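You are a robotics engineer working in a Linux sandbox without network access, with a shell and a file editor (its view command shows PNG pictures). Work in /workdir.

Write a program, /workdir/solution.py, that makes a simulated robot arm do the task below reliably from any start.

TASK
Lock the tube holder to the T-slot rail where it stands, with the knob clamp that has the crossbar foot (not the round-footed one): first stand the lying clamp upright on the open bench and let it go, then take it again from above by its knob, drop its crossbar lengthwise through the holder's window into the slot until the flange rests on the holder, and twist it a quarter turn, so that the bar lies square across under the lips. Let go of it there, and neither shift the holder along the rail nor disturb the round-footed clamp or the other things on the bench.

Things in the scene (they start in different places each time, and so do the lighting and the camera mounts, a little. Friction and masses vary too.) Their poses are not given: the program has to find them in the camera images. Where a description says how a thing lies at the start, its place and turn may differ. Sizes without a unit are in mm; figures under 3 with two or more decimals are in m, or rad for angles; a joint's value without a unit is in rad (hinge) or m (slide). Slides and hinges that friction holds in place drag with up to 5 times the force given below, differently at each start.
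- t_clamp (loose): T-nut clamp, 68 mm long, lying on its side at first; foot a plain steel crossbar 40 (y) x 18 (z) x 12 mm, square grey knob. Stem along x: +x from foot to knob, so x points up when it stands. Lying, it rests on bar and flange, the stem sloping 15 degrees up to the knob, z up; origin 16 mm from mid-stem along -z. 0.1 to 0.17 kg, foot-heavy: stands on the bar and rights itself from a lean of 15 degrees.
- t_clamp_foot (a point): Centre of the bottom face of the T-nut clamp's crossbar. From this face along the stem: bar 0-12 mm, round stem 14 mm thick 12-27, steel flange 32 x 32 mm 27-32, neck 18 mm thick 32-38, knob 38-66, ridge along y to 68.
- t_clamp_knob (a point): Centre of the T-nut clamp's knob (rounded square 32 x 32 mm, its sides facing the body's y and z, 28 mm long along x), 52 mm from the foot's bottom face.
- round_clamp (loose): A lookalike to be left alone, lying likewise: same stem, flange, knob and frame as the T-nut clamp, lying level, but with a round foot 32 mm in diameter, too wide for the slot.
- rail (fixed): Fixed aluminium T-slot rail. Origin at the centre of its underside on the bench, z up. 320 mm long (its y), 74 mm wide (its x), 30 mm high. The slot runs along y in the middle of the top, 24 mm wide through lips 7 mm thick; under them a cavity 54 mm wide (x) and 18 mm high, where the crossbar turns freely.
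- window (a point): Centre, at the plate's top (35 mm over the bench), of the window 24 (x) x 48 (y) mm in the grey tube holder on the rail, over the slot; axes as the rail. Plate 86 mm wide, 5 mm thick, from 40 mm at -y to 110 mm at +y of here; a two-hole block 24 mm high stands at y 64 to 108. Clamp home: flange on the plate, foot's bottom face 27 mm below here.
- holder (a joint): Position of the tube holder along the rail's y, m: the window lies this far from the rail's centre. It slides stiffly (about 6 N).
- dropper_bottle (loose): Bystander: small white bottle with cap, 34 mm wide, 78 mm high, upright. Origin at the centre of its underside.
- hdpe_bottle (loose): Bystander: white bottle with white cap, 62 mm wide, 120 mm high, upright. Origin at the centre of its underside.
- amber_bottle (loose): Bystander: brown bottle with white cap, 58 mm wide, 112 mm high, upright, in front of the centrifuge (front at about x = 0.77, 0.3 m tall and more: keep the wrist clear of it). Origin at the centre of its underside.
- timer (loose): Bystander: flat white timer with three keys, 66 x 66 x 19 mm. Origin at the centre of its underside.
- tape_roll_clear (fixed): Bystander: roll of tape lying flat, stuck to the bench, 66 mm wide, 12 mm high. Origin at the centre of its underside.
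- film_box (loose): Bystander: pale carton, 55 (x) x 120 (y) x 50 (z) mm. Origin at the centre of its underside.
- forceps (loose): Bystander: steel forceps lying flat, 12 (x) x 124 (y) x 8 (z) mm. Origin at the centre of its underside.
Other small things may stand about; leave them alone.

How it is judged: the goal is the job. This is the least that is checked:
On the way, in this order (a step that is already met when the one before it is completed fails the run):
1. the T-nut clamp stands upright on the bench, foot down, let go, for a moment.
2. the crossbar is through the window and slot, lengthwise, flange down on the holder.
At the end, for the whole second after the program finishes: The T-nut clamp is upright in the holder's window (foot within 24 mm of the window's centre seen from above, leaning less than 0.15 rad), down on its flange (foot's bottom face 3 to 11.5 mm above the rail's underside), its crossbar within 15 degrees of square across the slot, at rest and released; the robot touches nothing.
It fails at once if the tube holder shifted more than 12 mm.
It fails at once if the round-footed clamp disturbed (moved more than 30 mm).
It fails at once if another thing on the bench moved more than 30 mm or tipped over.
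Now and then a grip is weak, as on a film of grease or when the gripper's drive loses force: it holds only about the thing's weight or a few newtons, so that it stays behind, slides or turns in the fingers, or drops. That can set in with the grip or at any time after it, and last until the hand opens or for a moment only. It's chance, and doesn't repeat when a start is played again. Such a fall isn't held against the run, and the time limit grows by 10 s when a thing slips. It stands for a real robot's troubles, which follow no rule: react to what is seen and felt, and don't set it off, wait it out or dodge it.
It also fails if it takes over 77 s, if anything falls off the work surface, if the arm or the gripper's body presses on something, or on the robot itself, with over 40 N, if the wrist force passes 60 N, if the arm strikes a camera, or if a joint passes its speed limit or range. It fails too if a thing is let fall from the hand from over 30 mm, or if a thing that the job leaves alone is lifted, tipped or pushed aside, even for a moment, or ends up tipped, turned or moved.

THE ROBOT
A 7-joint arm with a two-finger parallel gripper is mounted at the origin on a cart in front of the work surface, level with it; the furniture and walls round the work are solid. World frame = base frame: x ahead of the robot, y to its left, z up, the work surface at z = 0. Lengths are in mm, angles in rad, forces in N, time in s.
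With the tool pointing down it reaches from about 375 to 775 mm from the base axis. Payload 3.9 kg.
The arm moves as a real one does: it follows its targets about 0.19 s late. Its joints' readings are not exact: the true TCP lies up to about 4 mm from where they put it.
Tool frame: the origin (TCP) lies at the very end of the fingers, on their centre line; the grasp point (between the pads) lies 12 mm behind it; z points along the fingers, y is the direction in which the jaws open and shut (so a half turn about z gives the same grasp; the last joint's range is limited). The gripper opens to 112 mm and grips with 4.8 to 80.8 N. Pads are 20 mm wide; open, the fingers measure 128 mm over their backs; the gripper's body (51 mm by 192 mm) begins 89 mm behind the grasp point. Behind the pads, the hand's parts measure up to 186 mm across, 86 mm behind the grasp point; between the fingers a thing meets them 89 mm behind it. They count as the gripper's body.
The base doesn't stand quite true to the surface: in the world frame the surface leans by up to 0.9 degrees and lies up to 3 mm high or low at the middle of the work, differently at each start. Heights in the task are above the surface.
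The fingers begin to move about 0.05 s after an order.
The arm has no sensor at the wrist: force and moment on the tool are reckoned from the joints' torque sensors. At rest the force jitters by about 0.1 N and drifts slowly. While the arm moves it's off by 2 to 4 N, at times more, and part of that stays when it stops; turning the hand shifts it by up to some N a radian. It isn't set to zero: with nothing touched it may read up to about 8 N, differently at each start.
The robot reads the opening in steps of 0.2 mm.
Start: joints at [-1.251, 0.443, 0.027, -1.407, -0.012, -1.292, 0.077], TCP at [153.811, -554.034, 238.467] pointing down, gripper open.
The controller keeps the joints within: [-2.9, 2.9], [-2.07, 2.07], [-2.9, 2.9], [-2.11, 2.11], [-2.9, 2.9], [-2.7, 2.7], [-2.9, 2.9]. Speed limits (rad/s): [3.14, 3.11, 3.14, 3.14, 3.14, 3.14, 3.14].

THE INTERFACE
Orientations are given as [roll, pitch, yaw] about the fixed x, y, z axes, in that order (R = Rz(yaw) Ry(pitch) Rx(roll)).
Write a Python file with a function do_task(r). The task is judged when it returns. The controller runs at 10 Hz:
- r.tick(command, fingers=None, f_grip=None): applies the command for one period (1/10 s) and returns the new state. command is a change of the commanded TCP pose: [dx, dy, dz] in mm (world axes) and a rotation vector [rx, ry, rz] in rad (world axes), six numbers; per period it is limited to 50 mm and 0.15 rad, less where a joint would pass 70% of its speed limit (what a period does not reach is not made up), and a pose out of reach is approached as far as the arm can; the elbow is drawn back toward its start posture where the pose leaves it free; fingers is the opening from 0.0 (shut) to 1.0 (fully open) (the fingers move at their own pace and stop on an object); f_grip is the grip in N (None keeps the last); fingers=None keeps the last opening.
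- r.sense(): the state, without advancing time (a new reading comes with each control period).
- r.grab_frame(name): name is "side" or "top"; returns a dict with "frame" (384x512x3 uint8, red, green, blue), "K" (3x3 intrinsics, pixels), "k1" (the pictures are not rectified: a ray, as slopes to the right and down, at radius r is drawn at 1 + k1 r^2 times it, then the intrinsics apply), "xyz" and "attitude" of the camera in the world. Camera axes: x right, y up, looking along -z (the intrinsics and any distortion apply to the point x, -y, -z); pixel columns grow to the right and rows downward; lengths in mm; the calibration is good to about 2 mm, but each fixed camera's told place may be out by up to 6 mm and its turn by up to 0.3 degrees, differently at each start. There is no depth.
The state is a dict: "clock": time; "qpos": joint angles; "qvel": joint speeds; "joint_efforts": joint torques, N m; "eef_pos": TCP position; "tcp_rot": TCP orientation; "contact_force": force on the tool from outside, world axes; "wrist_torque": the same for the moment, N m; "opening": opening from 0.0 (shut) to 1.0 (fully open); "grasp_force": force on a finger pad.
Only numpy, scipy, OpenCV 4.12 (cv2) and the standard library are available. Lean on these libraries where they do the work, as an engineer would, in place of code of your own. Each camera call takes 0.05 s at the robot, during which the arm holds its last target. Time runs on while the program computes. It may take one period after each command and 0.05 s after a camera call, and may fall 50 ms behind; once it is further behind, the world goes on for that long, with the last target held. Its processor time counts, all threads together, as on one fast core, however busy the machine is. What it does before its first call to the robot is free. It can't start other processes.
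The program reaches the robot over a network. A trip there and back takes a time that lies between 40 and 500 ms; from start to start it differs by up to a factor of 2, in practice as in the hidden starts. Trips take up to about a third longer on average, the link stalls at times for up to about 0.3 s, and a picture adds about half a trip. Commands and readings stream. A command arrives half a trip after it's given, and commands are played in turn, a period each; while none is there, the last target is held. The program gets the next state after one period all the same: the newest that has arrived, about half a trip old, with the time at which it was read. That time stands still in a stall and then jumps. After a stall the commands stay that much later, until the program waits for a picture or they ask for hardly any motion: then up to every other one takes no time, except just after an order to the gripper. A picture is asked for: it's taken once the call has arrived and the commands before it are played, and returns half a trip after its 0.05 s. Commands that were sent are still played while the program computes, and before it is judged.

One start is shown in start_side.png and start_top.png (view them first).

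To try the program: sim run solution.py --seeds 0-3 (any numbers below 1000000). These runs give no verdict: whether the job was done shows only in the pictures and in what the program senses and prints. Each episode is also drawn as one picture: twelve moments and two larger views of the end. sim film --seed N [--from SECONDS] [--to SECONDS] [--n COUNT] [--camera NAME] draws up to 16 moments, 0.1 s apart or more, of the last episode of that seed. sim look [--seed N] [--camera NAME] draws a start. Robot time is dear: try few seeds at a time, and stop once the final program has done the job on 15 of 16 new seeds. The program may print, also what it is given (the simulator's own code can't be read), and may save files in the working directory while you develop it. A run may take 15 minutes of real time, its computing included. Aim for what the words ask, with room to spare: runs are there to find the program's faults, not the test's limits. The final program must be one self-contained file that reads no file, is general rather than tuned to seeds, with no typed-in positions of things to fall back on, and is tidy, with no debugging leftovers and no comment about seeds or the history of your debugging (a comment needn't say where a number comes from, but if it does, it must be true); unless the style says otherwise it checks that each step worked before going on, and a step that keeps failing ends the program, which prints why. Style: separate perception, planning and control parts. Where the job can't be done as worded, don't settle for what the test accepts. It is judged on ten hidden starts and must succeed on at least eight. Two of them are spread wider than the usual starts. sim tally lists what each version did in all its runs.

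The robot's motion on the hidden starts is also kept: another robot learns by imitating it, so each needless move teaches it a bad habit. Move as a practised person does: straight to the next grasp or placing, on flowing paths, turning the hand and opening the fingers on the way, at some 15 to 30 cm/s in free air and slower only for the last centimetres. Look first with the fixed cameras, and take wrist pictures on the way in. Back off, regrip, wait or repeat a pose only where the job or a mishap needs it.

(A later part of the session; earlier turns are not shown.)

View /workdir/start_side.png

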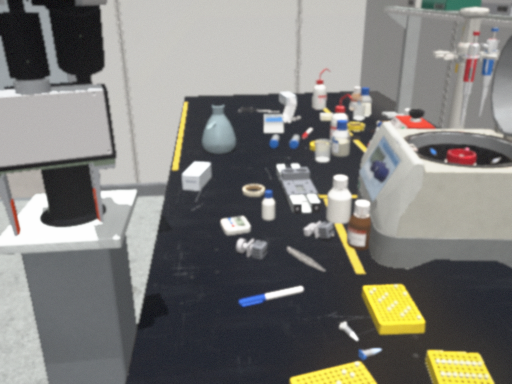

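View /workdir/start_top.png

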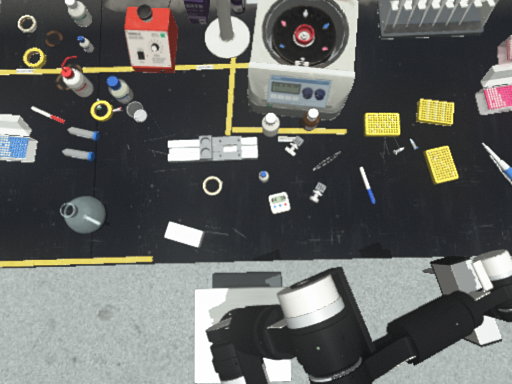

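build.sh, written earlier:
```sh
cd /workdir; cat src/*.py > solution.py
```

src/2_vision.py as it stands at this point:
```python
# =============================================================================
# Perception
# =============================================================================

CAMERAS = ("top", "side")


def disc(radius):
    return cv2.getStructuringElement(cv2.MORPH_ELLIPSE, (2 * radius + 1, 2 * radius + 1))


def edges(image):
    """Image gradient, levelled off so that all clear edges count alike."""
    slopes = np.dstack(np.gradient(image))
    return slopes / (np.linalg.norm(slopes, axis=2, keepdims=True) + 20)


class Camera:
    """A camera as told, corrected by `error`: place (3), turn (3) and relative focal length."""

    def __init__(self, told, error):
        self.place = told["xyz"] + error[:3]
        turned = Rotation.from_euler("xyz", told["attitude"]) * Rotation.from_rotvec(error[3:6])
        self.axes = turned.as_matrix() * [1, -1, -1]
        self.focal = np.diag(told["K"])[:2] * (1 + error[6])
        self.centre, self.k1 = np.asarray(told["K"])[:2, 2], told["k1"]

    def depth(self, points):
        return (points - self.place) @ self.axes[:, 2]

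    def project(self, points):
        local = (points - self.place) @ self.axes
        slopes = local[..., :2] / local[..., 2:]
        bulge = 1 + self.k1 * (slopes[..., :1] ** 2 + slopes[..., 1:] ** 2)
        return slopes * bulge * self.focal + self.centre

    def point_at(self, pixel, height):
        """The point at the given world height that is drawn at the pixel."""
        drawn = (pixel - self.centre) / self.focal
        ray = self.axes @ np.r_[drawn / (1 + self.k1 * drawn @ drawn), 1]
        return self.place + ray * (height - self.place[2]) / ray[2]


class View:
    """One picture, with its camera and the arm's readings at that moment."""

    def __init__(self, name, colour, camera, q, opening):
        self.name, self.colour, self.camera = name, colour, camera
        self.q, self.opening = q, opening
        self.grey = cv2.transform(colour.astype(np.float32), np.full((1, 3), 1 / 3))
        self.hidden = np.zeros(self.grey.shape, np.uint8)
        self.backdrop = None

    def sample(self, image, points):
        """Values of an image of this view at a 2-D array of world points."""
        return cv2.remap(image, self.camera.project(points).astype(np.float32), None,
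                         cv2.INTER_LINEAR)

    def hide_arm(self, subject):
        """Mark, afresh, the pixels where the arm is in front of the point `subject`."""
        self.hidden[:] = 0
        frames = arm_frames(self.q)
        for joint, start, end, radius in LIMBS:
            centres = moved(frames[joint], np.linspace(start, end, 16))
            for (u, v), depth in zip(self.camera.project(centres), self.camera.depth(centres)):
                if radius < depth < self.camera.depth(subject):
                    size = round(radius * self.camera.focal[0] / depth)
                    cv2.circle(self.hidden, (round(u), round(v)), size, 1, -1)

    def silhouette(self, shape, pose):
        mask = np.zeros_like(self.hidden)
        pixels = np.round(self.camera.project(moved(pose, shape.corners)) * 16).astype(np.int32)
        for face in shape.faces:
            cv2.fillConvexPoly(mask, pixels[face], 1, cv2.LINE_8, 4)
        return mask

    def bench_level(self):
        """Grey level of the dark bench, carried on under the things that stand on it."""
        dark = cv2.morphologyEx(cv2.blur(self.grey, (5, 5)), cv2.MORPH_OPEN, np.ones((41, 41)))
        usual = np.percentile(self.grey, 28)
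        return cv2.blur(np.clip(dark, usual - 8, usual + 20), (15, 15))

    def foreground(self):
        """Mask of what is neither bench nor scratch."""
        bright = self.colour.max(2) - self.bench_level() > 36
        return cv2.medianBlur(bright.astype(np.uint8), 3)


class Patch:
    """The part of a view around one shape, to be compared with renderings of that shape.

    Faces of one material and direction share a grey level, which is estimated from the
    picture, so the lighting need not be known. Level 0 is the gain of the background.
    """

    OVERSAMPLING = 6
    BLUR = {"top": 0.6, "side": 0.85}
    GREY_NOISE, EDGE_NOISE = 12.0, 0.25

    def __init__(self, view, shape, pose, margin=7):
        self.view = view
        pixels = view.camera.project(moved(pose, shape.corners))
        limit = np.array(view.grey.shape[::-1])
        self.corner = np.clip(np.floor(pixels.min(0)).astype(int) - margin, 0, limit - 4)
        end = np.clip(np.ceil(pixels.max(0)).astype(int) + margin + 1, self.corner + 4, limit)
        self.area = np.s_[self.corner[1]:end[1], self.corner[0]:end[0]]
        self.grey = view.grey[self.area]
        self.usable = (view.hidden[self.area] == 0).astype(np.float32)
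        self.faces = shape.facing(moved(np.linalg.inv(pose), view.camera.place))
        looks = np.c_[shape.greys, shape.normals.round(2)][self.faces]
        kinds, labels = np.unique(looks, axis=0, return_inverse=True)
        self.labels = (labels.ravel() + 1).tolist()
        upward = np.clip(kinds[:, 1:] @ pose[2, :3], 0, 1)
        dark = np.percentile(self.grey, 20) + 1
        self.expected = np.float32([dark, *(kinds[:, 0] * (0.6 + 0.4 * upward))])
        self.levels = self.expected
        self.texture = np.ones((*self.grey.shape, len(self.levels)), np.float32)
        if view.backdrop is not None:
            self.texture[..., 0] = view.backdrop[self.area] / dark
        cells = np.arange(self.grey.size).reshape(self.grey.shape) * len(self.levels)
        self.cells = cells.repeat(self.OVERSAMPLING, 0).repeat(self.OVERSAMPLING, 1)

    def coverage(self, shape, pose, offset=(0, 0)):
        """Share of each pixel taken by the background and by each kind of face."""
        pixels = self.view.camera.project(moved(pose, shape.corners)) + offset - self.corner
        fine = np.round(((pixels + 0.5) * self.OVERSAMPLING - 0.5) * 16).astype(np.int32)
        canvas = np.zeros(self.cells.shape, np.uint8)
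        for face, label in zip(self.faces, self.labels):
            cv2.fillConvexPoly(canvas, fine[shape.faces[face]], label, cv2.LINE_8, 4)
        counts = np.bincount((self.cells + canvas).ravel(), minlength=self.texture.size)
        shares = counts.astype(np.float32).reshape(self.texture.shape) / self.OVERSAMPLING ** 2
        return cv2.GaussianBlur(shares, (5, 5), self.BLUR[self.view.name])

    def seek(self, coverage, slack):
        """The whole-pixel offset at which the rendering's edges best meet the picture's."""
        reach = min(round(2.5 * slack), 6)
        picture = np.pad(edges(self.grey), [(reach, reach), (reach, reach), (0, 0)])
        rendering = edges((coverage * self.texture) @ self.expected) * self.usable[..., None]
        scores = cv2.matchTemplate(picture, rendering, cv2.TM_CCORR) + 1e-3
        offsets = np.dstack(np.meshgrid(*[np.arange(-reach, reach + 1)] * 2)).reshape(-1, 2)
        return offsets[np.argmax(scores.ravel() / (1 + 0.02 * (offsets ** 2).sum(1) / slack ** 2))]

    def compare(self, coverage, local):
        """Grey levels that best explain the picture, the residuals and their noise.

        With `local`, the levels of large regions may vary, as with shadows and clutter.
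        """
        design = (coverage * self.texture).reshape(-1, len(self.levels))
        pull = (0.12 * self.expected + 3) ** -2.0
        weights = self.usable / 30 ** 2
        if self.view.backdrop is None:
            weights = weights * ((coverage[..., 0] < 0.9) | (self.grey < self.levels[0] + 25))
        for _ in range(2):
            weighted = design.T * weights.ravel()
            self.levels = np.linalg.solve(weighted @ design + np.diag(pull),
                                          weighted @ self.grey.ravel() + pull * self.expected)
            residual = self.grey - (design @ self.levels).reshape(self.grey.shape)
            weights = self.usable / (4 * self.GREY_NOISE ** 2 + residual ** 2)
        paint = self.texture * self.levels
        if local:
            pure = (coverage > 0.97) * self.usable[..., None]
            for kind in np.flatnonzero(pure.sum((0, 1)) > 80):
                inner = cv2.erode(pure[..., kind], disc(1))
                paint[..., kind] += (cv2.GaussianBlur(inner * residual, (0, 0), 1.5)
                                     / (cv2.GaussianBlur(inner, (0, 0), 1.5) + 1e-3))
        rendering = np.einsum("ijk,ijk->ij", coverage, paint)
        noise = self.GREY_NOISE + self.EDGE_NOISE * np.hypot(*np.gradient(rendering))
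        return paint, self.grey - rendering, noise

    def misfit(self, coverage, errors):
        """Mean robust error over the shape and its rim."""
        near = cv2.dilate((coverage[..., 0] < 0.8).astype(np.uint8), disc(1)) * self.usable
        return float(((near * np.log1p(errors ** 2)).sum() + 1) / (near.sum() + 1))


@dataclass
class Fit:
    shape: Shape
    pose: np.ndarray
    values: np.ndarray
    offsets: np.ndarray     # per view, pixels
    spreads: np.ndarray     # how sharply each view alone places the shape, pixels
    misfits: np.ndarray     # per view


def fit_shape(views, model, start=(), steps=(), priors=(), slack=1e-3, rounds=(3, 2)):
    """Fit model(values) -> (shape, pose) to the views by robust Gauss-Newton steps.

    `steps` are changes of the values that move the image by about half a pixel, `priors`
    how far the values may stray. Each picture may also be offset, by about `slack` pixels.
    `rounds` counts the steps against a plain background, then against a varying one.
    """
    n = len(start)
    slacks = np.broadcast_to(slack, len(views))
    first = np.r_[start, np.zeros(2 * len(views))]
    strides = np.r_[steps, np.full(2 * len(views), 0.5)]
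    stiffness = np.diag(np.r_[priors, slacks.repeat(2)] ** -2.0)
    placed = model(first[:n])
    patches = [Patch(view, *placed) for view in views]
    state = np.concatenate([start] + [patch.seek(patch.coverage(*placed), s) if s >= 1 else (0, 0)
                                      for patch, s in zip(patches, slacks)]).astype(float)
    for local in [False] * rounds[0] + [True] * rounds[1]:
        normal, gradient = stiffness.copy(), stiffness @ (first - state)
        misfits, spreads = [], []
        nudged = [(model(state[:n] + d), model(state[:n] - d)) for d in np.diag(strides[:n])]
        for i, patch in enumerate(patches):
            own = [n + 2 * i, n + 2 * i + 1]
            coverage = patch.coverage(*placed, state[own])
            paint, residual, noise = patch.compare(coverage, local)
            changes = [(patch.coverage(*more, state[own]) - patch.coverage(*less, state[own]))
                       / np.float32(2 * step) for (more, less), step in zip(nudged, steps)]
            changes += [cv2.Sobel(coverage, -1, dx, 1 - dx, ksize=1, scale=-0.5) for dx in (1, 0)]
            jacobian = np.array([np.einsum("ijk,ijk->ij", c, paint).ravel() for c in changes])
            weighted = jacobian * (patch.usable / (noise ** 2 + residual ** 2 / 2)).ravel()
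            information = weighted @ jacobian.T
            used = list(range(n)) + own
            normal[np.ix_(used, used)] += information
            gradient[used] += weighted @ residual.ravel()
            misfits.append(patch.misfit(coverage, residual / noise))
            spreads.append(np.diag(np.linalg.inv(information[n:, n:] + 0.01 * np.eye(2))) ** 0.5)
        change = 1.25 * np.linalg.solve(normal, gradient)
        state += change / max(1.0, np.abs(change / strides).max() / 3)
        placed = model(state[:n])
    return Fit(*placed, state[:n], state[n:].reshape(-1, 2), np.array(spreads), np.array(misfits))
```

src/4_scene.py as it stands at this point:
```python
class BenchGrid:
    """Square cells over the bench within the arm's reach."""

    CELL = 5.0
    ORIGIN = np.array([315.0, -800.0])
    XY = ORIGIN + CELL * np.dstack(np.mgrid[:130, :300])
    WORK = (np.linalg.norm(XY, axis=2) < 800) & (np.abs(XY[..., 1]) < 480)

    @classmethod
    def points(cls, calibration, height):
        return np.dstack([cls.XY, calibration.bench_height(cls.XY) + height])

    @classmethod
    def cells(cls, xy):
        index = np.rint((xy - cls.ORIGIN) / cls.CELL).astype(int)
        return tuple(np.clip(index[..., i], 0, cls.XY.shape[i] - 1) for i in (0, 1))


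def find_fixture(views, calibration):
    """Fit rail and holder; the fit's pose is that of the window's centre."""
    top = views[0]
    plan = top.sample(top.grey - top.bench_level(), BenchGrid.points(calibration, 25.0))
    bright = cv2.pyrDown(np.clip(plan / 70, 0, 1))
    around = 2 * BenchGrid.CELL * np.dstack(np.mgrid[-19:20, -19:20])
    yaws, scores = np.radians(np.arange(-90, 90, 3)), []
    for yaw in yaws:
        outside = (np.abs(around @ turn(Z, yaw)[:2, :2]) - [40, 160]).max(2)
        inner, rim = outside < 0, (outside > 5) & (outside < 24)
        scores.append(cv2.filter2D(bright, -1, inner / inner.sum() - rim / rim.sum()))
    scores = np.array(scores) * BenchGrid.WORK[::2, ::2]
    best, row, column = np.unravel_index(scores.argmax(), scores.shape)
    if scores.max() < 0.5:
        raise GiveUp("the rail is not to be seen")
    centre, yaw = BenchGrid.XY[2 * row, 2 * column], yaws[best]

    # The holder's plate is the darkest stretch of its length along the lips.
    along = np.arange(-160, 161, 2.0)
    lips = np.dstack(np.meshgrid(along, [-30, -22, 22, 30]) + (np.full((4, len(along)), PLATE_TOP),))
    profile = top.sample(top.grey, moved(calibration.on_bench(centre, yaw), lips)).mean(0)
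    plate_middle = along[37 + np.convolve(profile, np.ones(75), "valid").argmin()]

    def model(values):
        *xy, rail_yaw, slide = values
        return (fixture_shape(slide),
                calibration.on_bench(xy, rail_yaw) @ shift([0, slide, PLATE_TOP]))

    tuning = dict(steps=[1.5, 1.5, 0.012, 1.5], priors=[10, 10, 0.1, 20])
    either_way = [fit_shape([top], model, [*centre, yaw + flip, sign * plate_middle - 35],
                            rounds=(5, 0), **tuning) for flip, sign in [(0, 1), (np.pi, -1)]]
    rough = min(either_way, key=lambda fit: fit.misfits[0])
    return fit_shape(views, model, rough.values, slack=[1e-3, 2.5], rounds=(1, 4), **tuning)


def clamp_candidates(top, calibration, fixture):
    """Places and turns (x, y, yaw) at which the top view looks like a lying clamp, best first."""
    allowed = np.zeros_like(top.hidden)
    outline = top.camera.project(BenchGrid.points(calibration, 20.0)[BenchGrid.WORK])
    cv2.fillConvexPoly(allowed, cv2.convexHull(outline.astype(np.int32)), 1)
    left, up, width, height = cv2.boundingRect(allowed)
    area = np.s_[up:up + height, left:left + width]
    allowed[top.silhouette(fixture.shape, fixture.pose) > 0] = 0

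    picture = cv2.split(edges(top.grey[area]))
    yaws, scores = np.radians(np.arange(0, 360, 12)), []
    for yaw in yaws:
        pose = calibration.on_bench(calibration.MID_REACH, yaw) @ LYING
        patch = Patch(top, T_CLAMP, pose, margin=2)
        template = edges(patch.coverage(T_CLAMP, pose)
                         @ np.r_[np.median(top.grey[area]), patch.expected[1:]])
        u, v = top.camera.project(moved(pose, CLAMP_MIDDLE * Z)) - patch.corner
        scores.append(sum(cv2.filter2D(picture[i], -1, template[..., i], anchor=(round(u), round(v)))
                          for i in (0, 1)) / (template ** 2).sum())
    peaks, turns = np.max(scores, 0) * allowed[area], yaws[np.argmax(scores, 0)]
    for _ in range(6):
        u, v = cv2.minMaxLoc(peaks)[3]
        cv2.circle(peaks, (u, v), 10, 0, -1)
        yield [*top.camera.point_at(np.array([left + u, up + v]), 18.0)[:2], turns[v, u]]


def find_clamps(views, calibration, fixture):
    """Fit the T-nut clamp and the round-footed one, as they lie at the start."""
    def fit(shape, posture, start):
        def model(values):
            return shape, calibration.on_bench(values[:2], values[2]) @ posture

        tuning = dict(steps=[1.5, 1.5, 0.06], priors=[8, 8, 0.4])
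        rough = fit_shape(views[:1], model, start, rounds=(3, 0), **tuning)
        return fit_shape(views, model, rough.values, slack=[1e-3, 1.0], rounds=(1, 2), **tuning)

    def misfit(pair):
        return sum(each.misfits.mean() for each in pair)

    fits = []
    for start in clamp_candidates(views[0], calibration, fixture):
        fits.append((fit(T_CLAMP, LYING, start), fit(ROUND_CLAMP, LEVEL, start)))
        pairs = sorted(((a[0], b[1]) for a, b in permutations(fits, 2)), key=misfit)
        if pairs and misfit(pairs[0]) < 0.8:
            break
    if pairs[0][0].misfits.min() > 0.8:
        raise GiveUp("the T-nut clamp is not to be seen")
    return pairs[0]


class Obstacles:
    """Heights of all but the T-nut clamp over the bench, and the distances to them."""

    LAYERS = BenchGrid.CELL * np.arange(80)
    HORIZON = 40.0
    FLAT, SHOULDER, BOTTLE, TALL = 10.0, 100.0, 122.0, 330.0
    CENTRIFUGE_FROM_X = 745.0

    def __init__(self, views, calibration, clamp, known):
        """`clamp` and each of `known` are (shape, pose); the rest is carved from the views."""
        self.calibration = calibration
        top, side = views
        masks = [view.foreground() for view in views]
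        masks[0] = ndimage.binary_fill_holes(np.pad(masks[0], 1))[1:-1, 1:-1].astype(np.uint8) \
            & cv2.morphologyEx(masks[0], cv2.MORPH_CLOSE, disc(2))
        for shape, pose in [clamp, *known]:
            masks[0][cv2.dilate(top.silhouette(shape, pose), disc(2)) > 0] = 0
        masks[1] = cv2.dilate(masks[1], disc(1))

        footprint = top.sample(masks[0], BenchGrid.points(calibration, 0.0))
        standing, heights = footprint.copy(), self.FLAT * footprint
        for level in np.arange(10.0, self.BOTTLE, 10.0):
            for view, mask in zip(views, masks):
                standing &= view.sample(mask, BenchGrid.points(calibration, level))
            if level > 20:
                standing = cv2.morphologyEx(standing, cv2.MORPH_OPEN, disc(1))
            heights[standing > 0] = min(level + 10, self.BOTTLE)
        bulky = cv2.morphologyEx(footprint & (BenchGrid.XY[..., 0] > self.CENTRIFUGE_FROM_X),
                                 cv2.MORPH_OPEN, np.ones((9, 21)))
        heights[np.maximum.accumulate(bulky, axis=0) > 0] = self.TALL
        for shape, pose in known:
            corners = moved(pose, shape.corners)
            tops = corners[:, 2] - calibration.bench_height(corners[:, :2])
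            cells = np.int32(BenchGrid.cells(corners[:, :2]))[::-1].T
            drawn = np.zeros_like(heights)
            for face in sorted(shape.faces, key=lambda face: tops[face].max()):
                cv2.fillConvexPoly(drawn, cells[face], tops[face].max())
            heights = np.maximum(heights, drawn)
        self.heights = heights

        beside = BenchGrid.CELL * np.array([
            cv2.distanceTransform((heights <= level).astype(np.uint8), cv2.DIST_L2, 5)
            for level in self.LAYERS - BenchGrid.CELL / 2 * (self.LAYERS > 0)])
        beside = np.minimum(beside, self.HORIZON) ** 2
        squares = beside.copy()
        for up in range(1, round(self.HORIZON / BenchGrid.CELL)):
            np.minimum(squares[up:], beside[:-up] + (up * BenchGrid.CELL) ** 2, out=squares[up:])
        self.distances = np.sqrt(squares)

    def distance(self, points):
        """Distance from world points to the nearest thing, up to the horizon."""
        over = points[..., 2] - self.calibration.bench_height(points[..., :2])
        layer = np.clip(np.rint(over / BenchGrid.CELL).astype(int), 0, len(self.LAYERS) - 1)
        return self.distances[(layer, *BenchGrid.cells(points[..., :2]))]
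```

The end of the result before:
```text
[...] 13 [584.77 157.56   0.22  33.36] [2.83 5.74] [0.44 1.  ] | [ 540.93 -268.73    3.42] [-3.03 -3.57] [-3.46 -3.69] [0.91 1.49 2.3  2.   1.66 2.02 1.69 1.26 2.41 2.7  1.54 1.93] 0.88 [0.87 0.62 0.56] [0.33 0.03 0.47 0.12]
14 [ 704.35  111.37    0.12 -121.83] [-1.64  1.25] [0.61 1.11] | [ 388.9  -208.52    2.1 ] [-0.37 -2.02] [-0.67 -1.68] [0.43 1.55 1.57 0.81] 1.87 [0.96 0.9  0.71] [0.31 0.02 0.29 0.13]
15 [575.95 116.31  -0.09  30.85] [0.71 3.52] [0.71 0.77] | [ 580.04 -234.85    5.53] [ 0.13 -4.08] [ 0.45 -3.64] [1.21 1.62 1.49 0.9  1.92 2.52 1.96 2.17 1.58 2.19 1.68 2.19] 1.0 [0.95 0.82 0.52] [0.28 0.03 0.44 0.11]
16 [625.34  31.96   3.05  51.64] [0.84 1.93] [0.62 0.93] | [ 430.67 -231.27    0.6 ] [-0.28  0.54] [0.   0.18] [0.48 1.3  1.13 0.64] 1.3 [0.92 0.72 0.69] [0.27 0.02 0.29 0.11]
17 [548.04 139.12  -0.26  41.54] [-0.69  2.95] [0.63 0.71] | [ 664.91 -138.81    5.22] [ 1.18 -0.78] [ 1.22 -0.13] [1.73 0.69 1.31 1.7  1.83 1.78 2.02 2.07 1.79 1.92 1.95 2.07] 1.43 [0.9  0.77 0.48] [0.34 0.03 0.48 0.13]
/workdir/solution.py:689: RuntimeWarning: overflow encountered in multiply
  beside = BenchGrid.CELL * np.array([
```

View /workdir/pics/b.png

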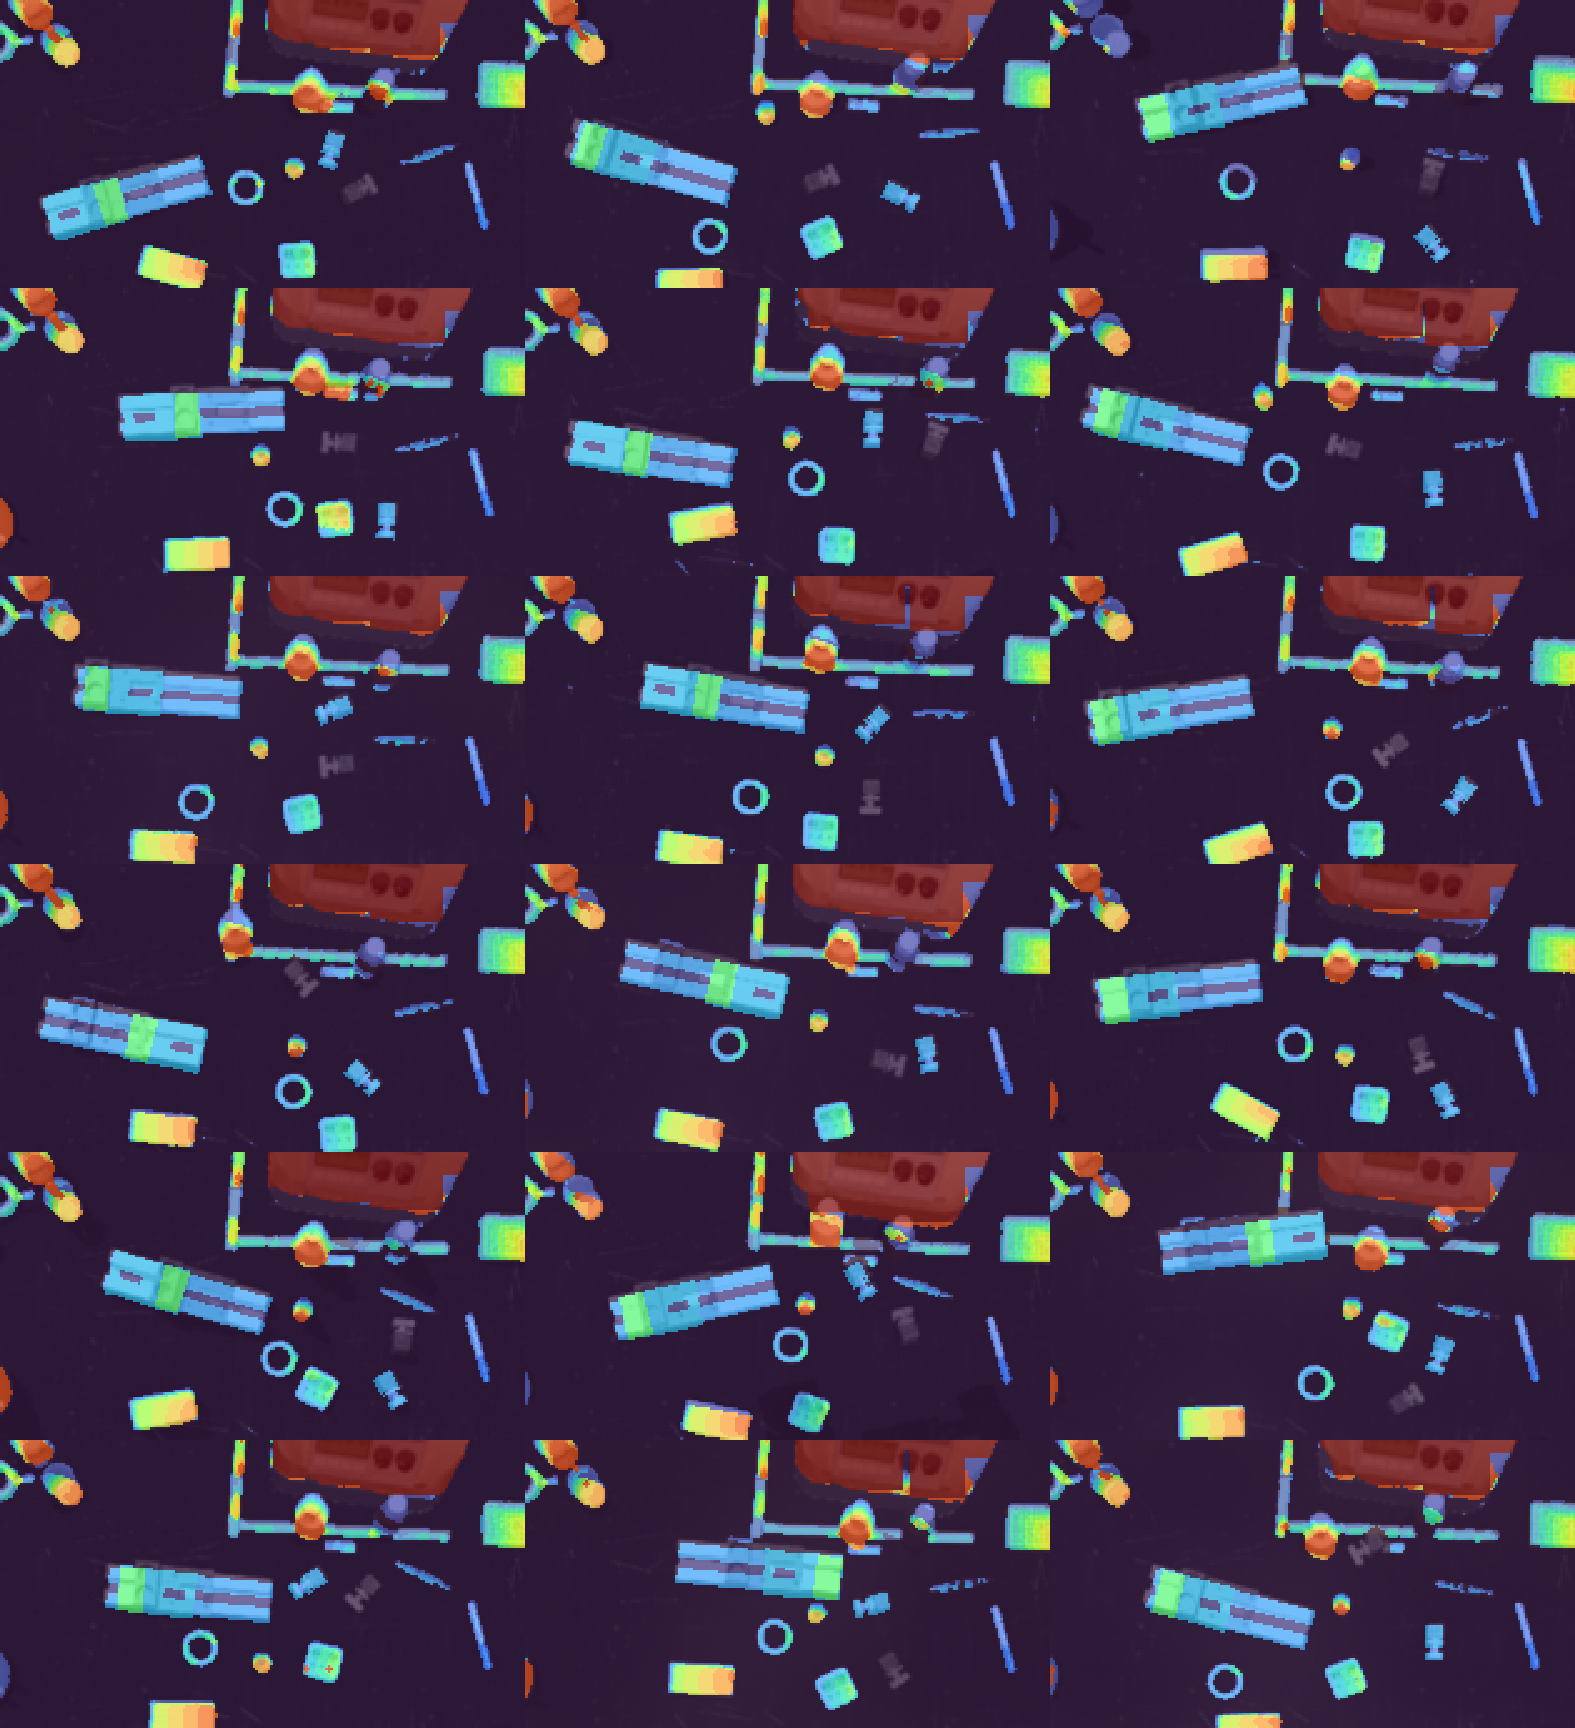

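```bash
cd /workdir; python3 - <<'E'
p='src/2_vision.py';s=open(p).read()
a=s.index('    def bench_level');b=s.index('class Patch')
s=s[:a]+'''    def over_bench(self):
        """Colour less that of the dark bench, whose sheen is carried on under the things."""
        small = cv2.resize(self.colour, None, fx=0.25, fy=0.25, interpolation=cv2.INTER_AREA)
        small = small.astype(np.float32)
        region = np.zeros(small.shape[:2], np.uint8)
        corners = np.array([(330, -600, 0), (850, -600, 0), (850, 600, 0), (330, 600, 0)])
        cv2.fillConvexPoly(region, np.int32(self.camera.project(corners) / 4), 1)
        bench = np.percentile(small[region > 0], 35, axis=0).astype(np.float32)
        for _ in range(3):
            plain = (region * (np.abs(small - bench).max(2) < 10))[..., None] * np.ones(3, np.float32)
            bench = ((cv2.GaussianBlur(plain * small, (0, 0), 7) + 1e-3 * bench)
                     / (cv2.GaussianBlur(plain, (0, 0), 7) + 1e-3))
        return self.colour - cv2.resize(bench, self.grey.shape[::-1])

    def foreground(self):
        """Masks of what is neither bench, shadow nor scratch, and of what is yellow."""
        red, green, blue = cv2.split(self.over_bench())
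        contrast = np.maximum.reduce([red, green, blue, 1.3 * (red - blue)])
        broad = cv2.morphologyEx(np.uint8(contrast > 16), cv2.MORPH_OPEN, np.ones((3, 3)))
        strong = cv2.medianBlur(np.uint8(contrast > 40), 3)
        return broad | strong, np.uint8((green - blue > 35) & (green > 0.75 * red))


'''+s[b:]
open(p,'w').write(s)
p='src/4_scene.py';s=open(p).read()
s=s.replace("top.grey - top.bench_level()","top.over_bench()[..., 1].copy()")
s=s.replace("lips = np.dstack(np.meshgrid(along, [-30, -22, 22, 30]) + (np.full((4, len(along)), PLATE_TOP),))","lips = np.array([[(x, y, PLATE_TOP) for y in along] for x in (-24, 24)])")
s=s.replace("lips)).mean(0)","lips)).max(0)").replace("np.arange(-160, 161, 2.0)","np.arange(-154, 155, 2.0)")
a=s.index("        masks = [view.fore");b=s.index("        bulky =")
s=s[:a]+'''        (above, yellow), (beside, _) = top.foreground(), side.foreground()
        marking = yellow > cv2.dilate(cv2.morphologyEx(yellow, cv2.MORPH_OPEN, disc(4)), disc(2))
        above[cv2.dilate(np.uint8(marking), disc(1)) > 0] = 0
        for shape, pose in [clamp, *known]:
            above[cv2.dilate(top.silhouette(shape, pose), disc(1)) > 0] = 0
        above = cv2.morphologyEx(cv2.medianBlur(above, 3), cv2.MORPH_CLOSE, disc(2))
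        beside = cv2.dilate(cv2.morphologyEx(beside, cv2.MORPH_CLOSE, disc(2)), disc(1))

        # Narrow things are flat; the others rise as far as both views allow.
        footprint = top.sample(above, BenchGrid.points(calibration, 0.0))
        standing = footprint & cv2.dilate(cv2.erode(footprint, disc(3)), disc(4))
        heights = self.FLAT * footprint
        for level in np.arange(10.0, self.BOTTLE, 10.0):
            points = BenchGrid.points(calibration, level)
            standing &= top.sample(above, points) & side.sample(beside, points)
            heights[standing > 0] = min(level + 10, self.BOTTLE)
'''+s[b:]
s=s.replace("FLAT, SHOULDER, BOTTLE, TALL = 10.0, 100.0, 122.0, 330.0","FLAT, BOTTLE, TALL = 12.0, 122.0, 330.0")
s=s.replace('''        beside = BenchGrid.CELL * np.array([''','''        gaps = np.array([''').replace('''        beside = np.minimum(beside, self.HORIZON) ** 2
        squares = beside.copy()''','''        level_squares = (BenchGrid.CELL * np.minimum(gaps, self.HORIZON / BenchGrid.CELL)) ** 2
        squares = level_squares.copy()''').replace("np.minimum(squares[up:], beside[:-up] + (up * BenchGrid.CELL) ** 2, out=squares[up:])","squares[up:] = np.minimum(squares[up:], level_squares[:-up] + (up * BenchGrid.CELL) ** 2)")
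open(p,'w').write(s)
E
sh dev/build.sh; export OPENBLAS_NUM_THREADS=1; python3 dev/p.py
```

View /workdir/pics/b.png

```text
0 [488.62 247.1    0.27 -36.34] [2.79 1.65] [0.35 0.46] | [ 502.3  -212.09    2.05] [0.63 1.16] [0.79 1.18] [0.44 1.5  1.49 0.51] 2.05 [0.91 0.8  0.66] [0.52 0.04 0.37 0.19]
1 [561.23 240.04  -0.29   9.25] [-2.5  -1.15] [0.38 0.54] | [520.83 -89.02   1.99] [0.83 0.79] [0.78 1.22] [0.4  1.4  1.62 0.35] 2.27 [0.95 0.82 0.7 ] [0.43 0.04 0.35 0.17]
2 [670.86 158.12   0.22 -18.68] [-2.42 -2.01] [0.65 0.67] | [ 518.91 -252.3     2.89] [1.61 2.07] [1.21 2.63] [0.68 1.55 1.75 0.48] 2.15 [0.9  0.85 0.67] [0.35 0.03 0.32 0.14]
3 [632.36  93.82   0.05 -56.15] [0.98 1.24] [0.42 0.58] | [ 572.46 -182.54    4.6 ] [-0.27  0.05] [0.18 1.18] [0.65 1.39 1.67 0.71] 1.69 [0.96 0.87 0.69] [0.31 0.02 0.31 0.13]
4 [553.17 246.08  -0.16 -63.67] [-1.11 -2.54] [0.35 0.59] | [ 569.89 -310.95    2.78] [2.27 3.09] [1.26 1.96] [0.67 1.62 1.62 0.66] 1.9 [0.85 0.84 0.66] [0.3  0.02 0.31 0.15]
5 [605.76 259.85  -0.25 -10.25] [ 0.54 -0.25] [0.34 0.47] | [559.06 -96.08   4.38] [ 0.89 -0.28] [ 1.11 -0.34] [0.73 1.39 1.57 0.5 ] 1.73 [0.94 0.86 0.65] [0.33 0.02 0.31 0.12]
6 [650.08 177.45  -0.08  24.87] [ 1.15 -1.36] [0.43 0.47] | [ 507.81 -180.43    4.79] [-0.9  -1.38] [-0.89 -0.55] [0.69 1.49 1.46 0.7 ] 1.57 [0.93 0.78 0.68] [0.3  0.02 0.29 0.13]
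7 [643.47  95.6   -0.17 -36.86] [-2.48 -1.59] [0.44 0.49] | [ 446.35 -190.96   -0.01] [0.3  1.39] [0.26 1.26] [0.6  1.15 1.27 0.56] 1.26 [0.98 0.79 0.65] [0.32 0.02 0.3  0.13]
8 [615.03 254.58   0.17  13.1 ] [1.05 1.63] [0.42 0.55] | [ 539.95 -186.71    5.36] [-0.03 -0.34] [ 0.25 -0.82] [0.77 1.33 1.45 0.58] 1.42 [0.93 0.82 0.66] [0.36 0.02 0.34 0.13]
9 [554.16 246.81  -0.19 -10.97] [-4.42  0.27] [0.54 0.42] | [658.72 -98.83   0.77] [0.14 0.4 ] [-0.18 -0.34] [0.83 1.51 1.68 0.46] 1.9 [0.93 0.92 0.67] [0.37 0.04 0.31 0.12]
10 [656.55 135.38  -0.21 -17.02] [-0.74 -2.18] [0.27 0.41] | [ 489.53 -220.79    1.33] [0.18 0.47] [0.1  0.73] [1.38 0.51 0.55 1.36] 1.68 [0.92 0.9  0.68] [0.32 0.02 0.3  0.15]
11 [632.8  237.23   0.12 -15.79] [-2.88  0.37] [0.36 0.51] | [ 505.35 -239.46    0.38] [ 0.99 -1.03] [ 0.97 -0.8 ] [0.62 1.39 1.65 0.54] 1.88 [0.96 0.87 0.65] [0.3  0.03 0.31 0.12]
12 [599.6  122.25  -0.28 -53.1 ] [ 2.39 -0.94] [0.37 0.68] | [ 509.84 -303.38    3.02] [ 0.94 -0.3 ] [0.6  0.24] [0.53 1.47 1.64 0.43] 2.15 [0.88 0.84 0.71] [0.38 0.03 0.3  0.13]
13 [584.94 157.24   0.22  -6.37] [-0.44  1.94] [0.22 0.78] | [ 536.49 -265.23    3.41] [0.46 0.18] [-0.18 -0.15] [0.77 1.35 2.24 1.92 1.69 0.84 1.84 2.21 1.84 2.37 2.18 2.42] 0.9 [0.89 0.61 0.53] [0.36 0.02 0.54 0.12]
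14 [705.85 109.47   0.13   2.04] [-2.02 -0.22] [0.37 0.94] | [ 388.63 -207.36    2.1 ] [-0.04 -0.5 ] [-0.19 -0.29] [0.44 1.59 1.73 0.8 ] 2.08 [0.96 0.88 0.72] [0.34 0.04 0.34 0.13]
15 [575.27 115.44  -0.09  -7.91] [ 0.9  -0.55] [0.49 0.57] | [ 580.46 -231.59    5.52] [-0.48 -0.97] [ 0.03 -0.28] [0.73 1.34 1.52 0.79] 1.35 [0.94 0.84 0.7 ] [0.31 0.02 0.3  0.12]
16 [625.86  30.34  -0.09 -45.93] [0.49 0.76] [0.49 0.61] | [ 430.33 -230.18    0.59] [-0.    1.79] [0.34 1.4 ] [0.5  1.28 1.13 0.64] 1.27 [0.93 0.73 0.68] [0.31 0.02 0.32 0.18]
17 [548.36 139.11  -0.27 -12.04] [0.1  0.63] [0.36 0.59] | [ 510.61 -476.1     4.97] [1.11 4.56] [0.18 2.26] [1.71 0.69 1.42 1.78 1.85 1.68 2.04 2.13 1.61 2.01 1.31 1.37] 1.38 [0.94 0.8  0.49] [0.37 0.02 0.58 0.15]
```

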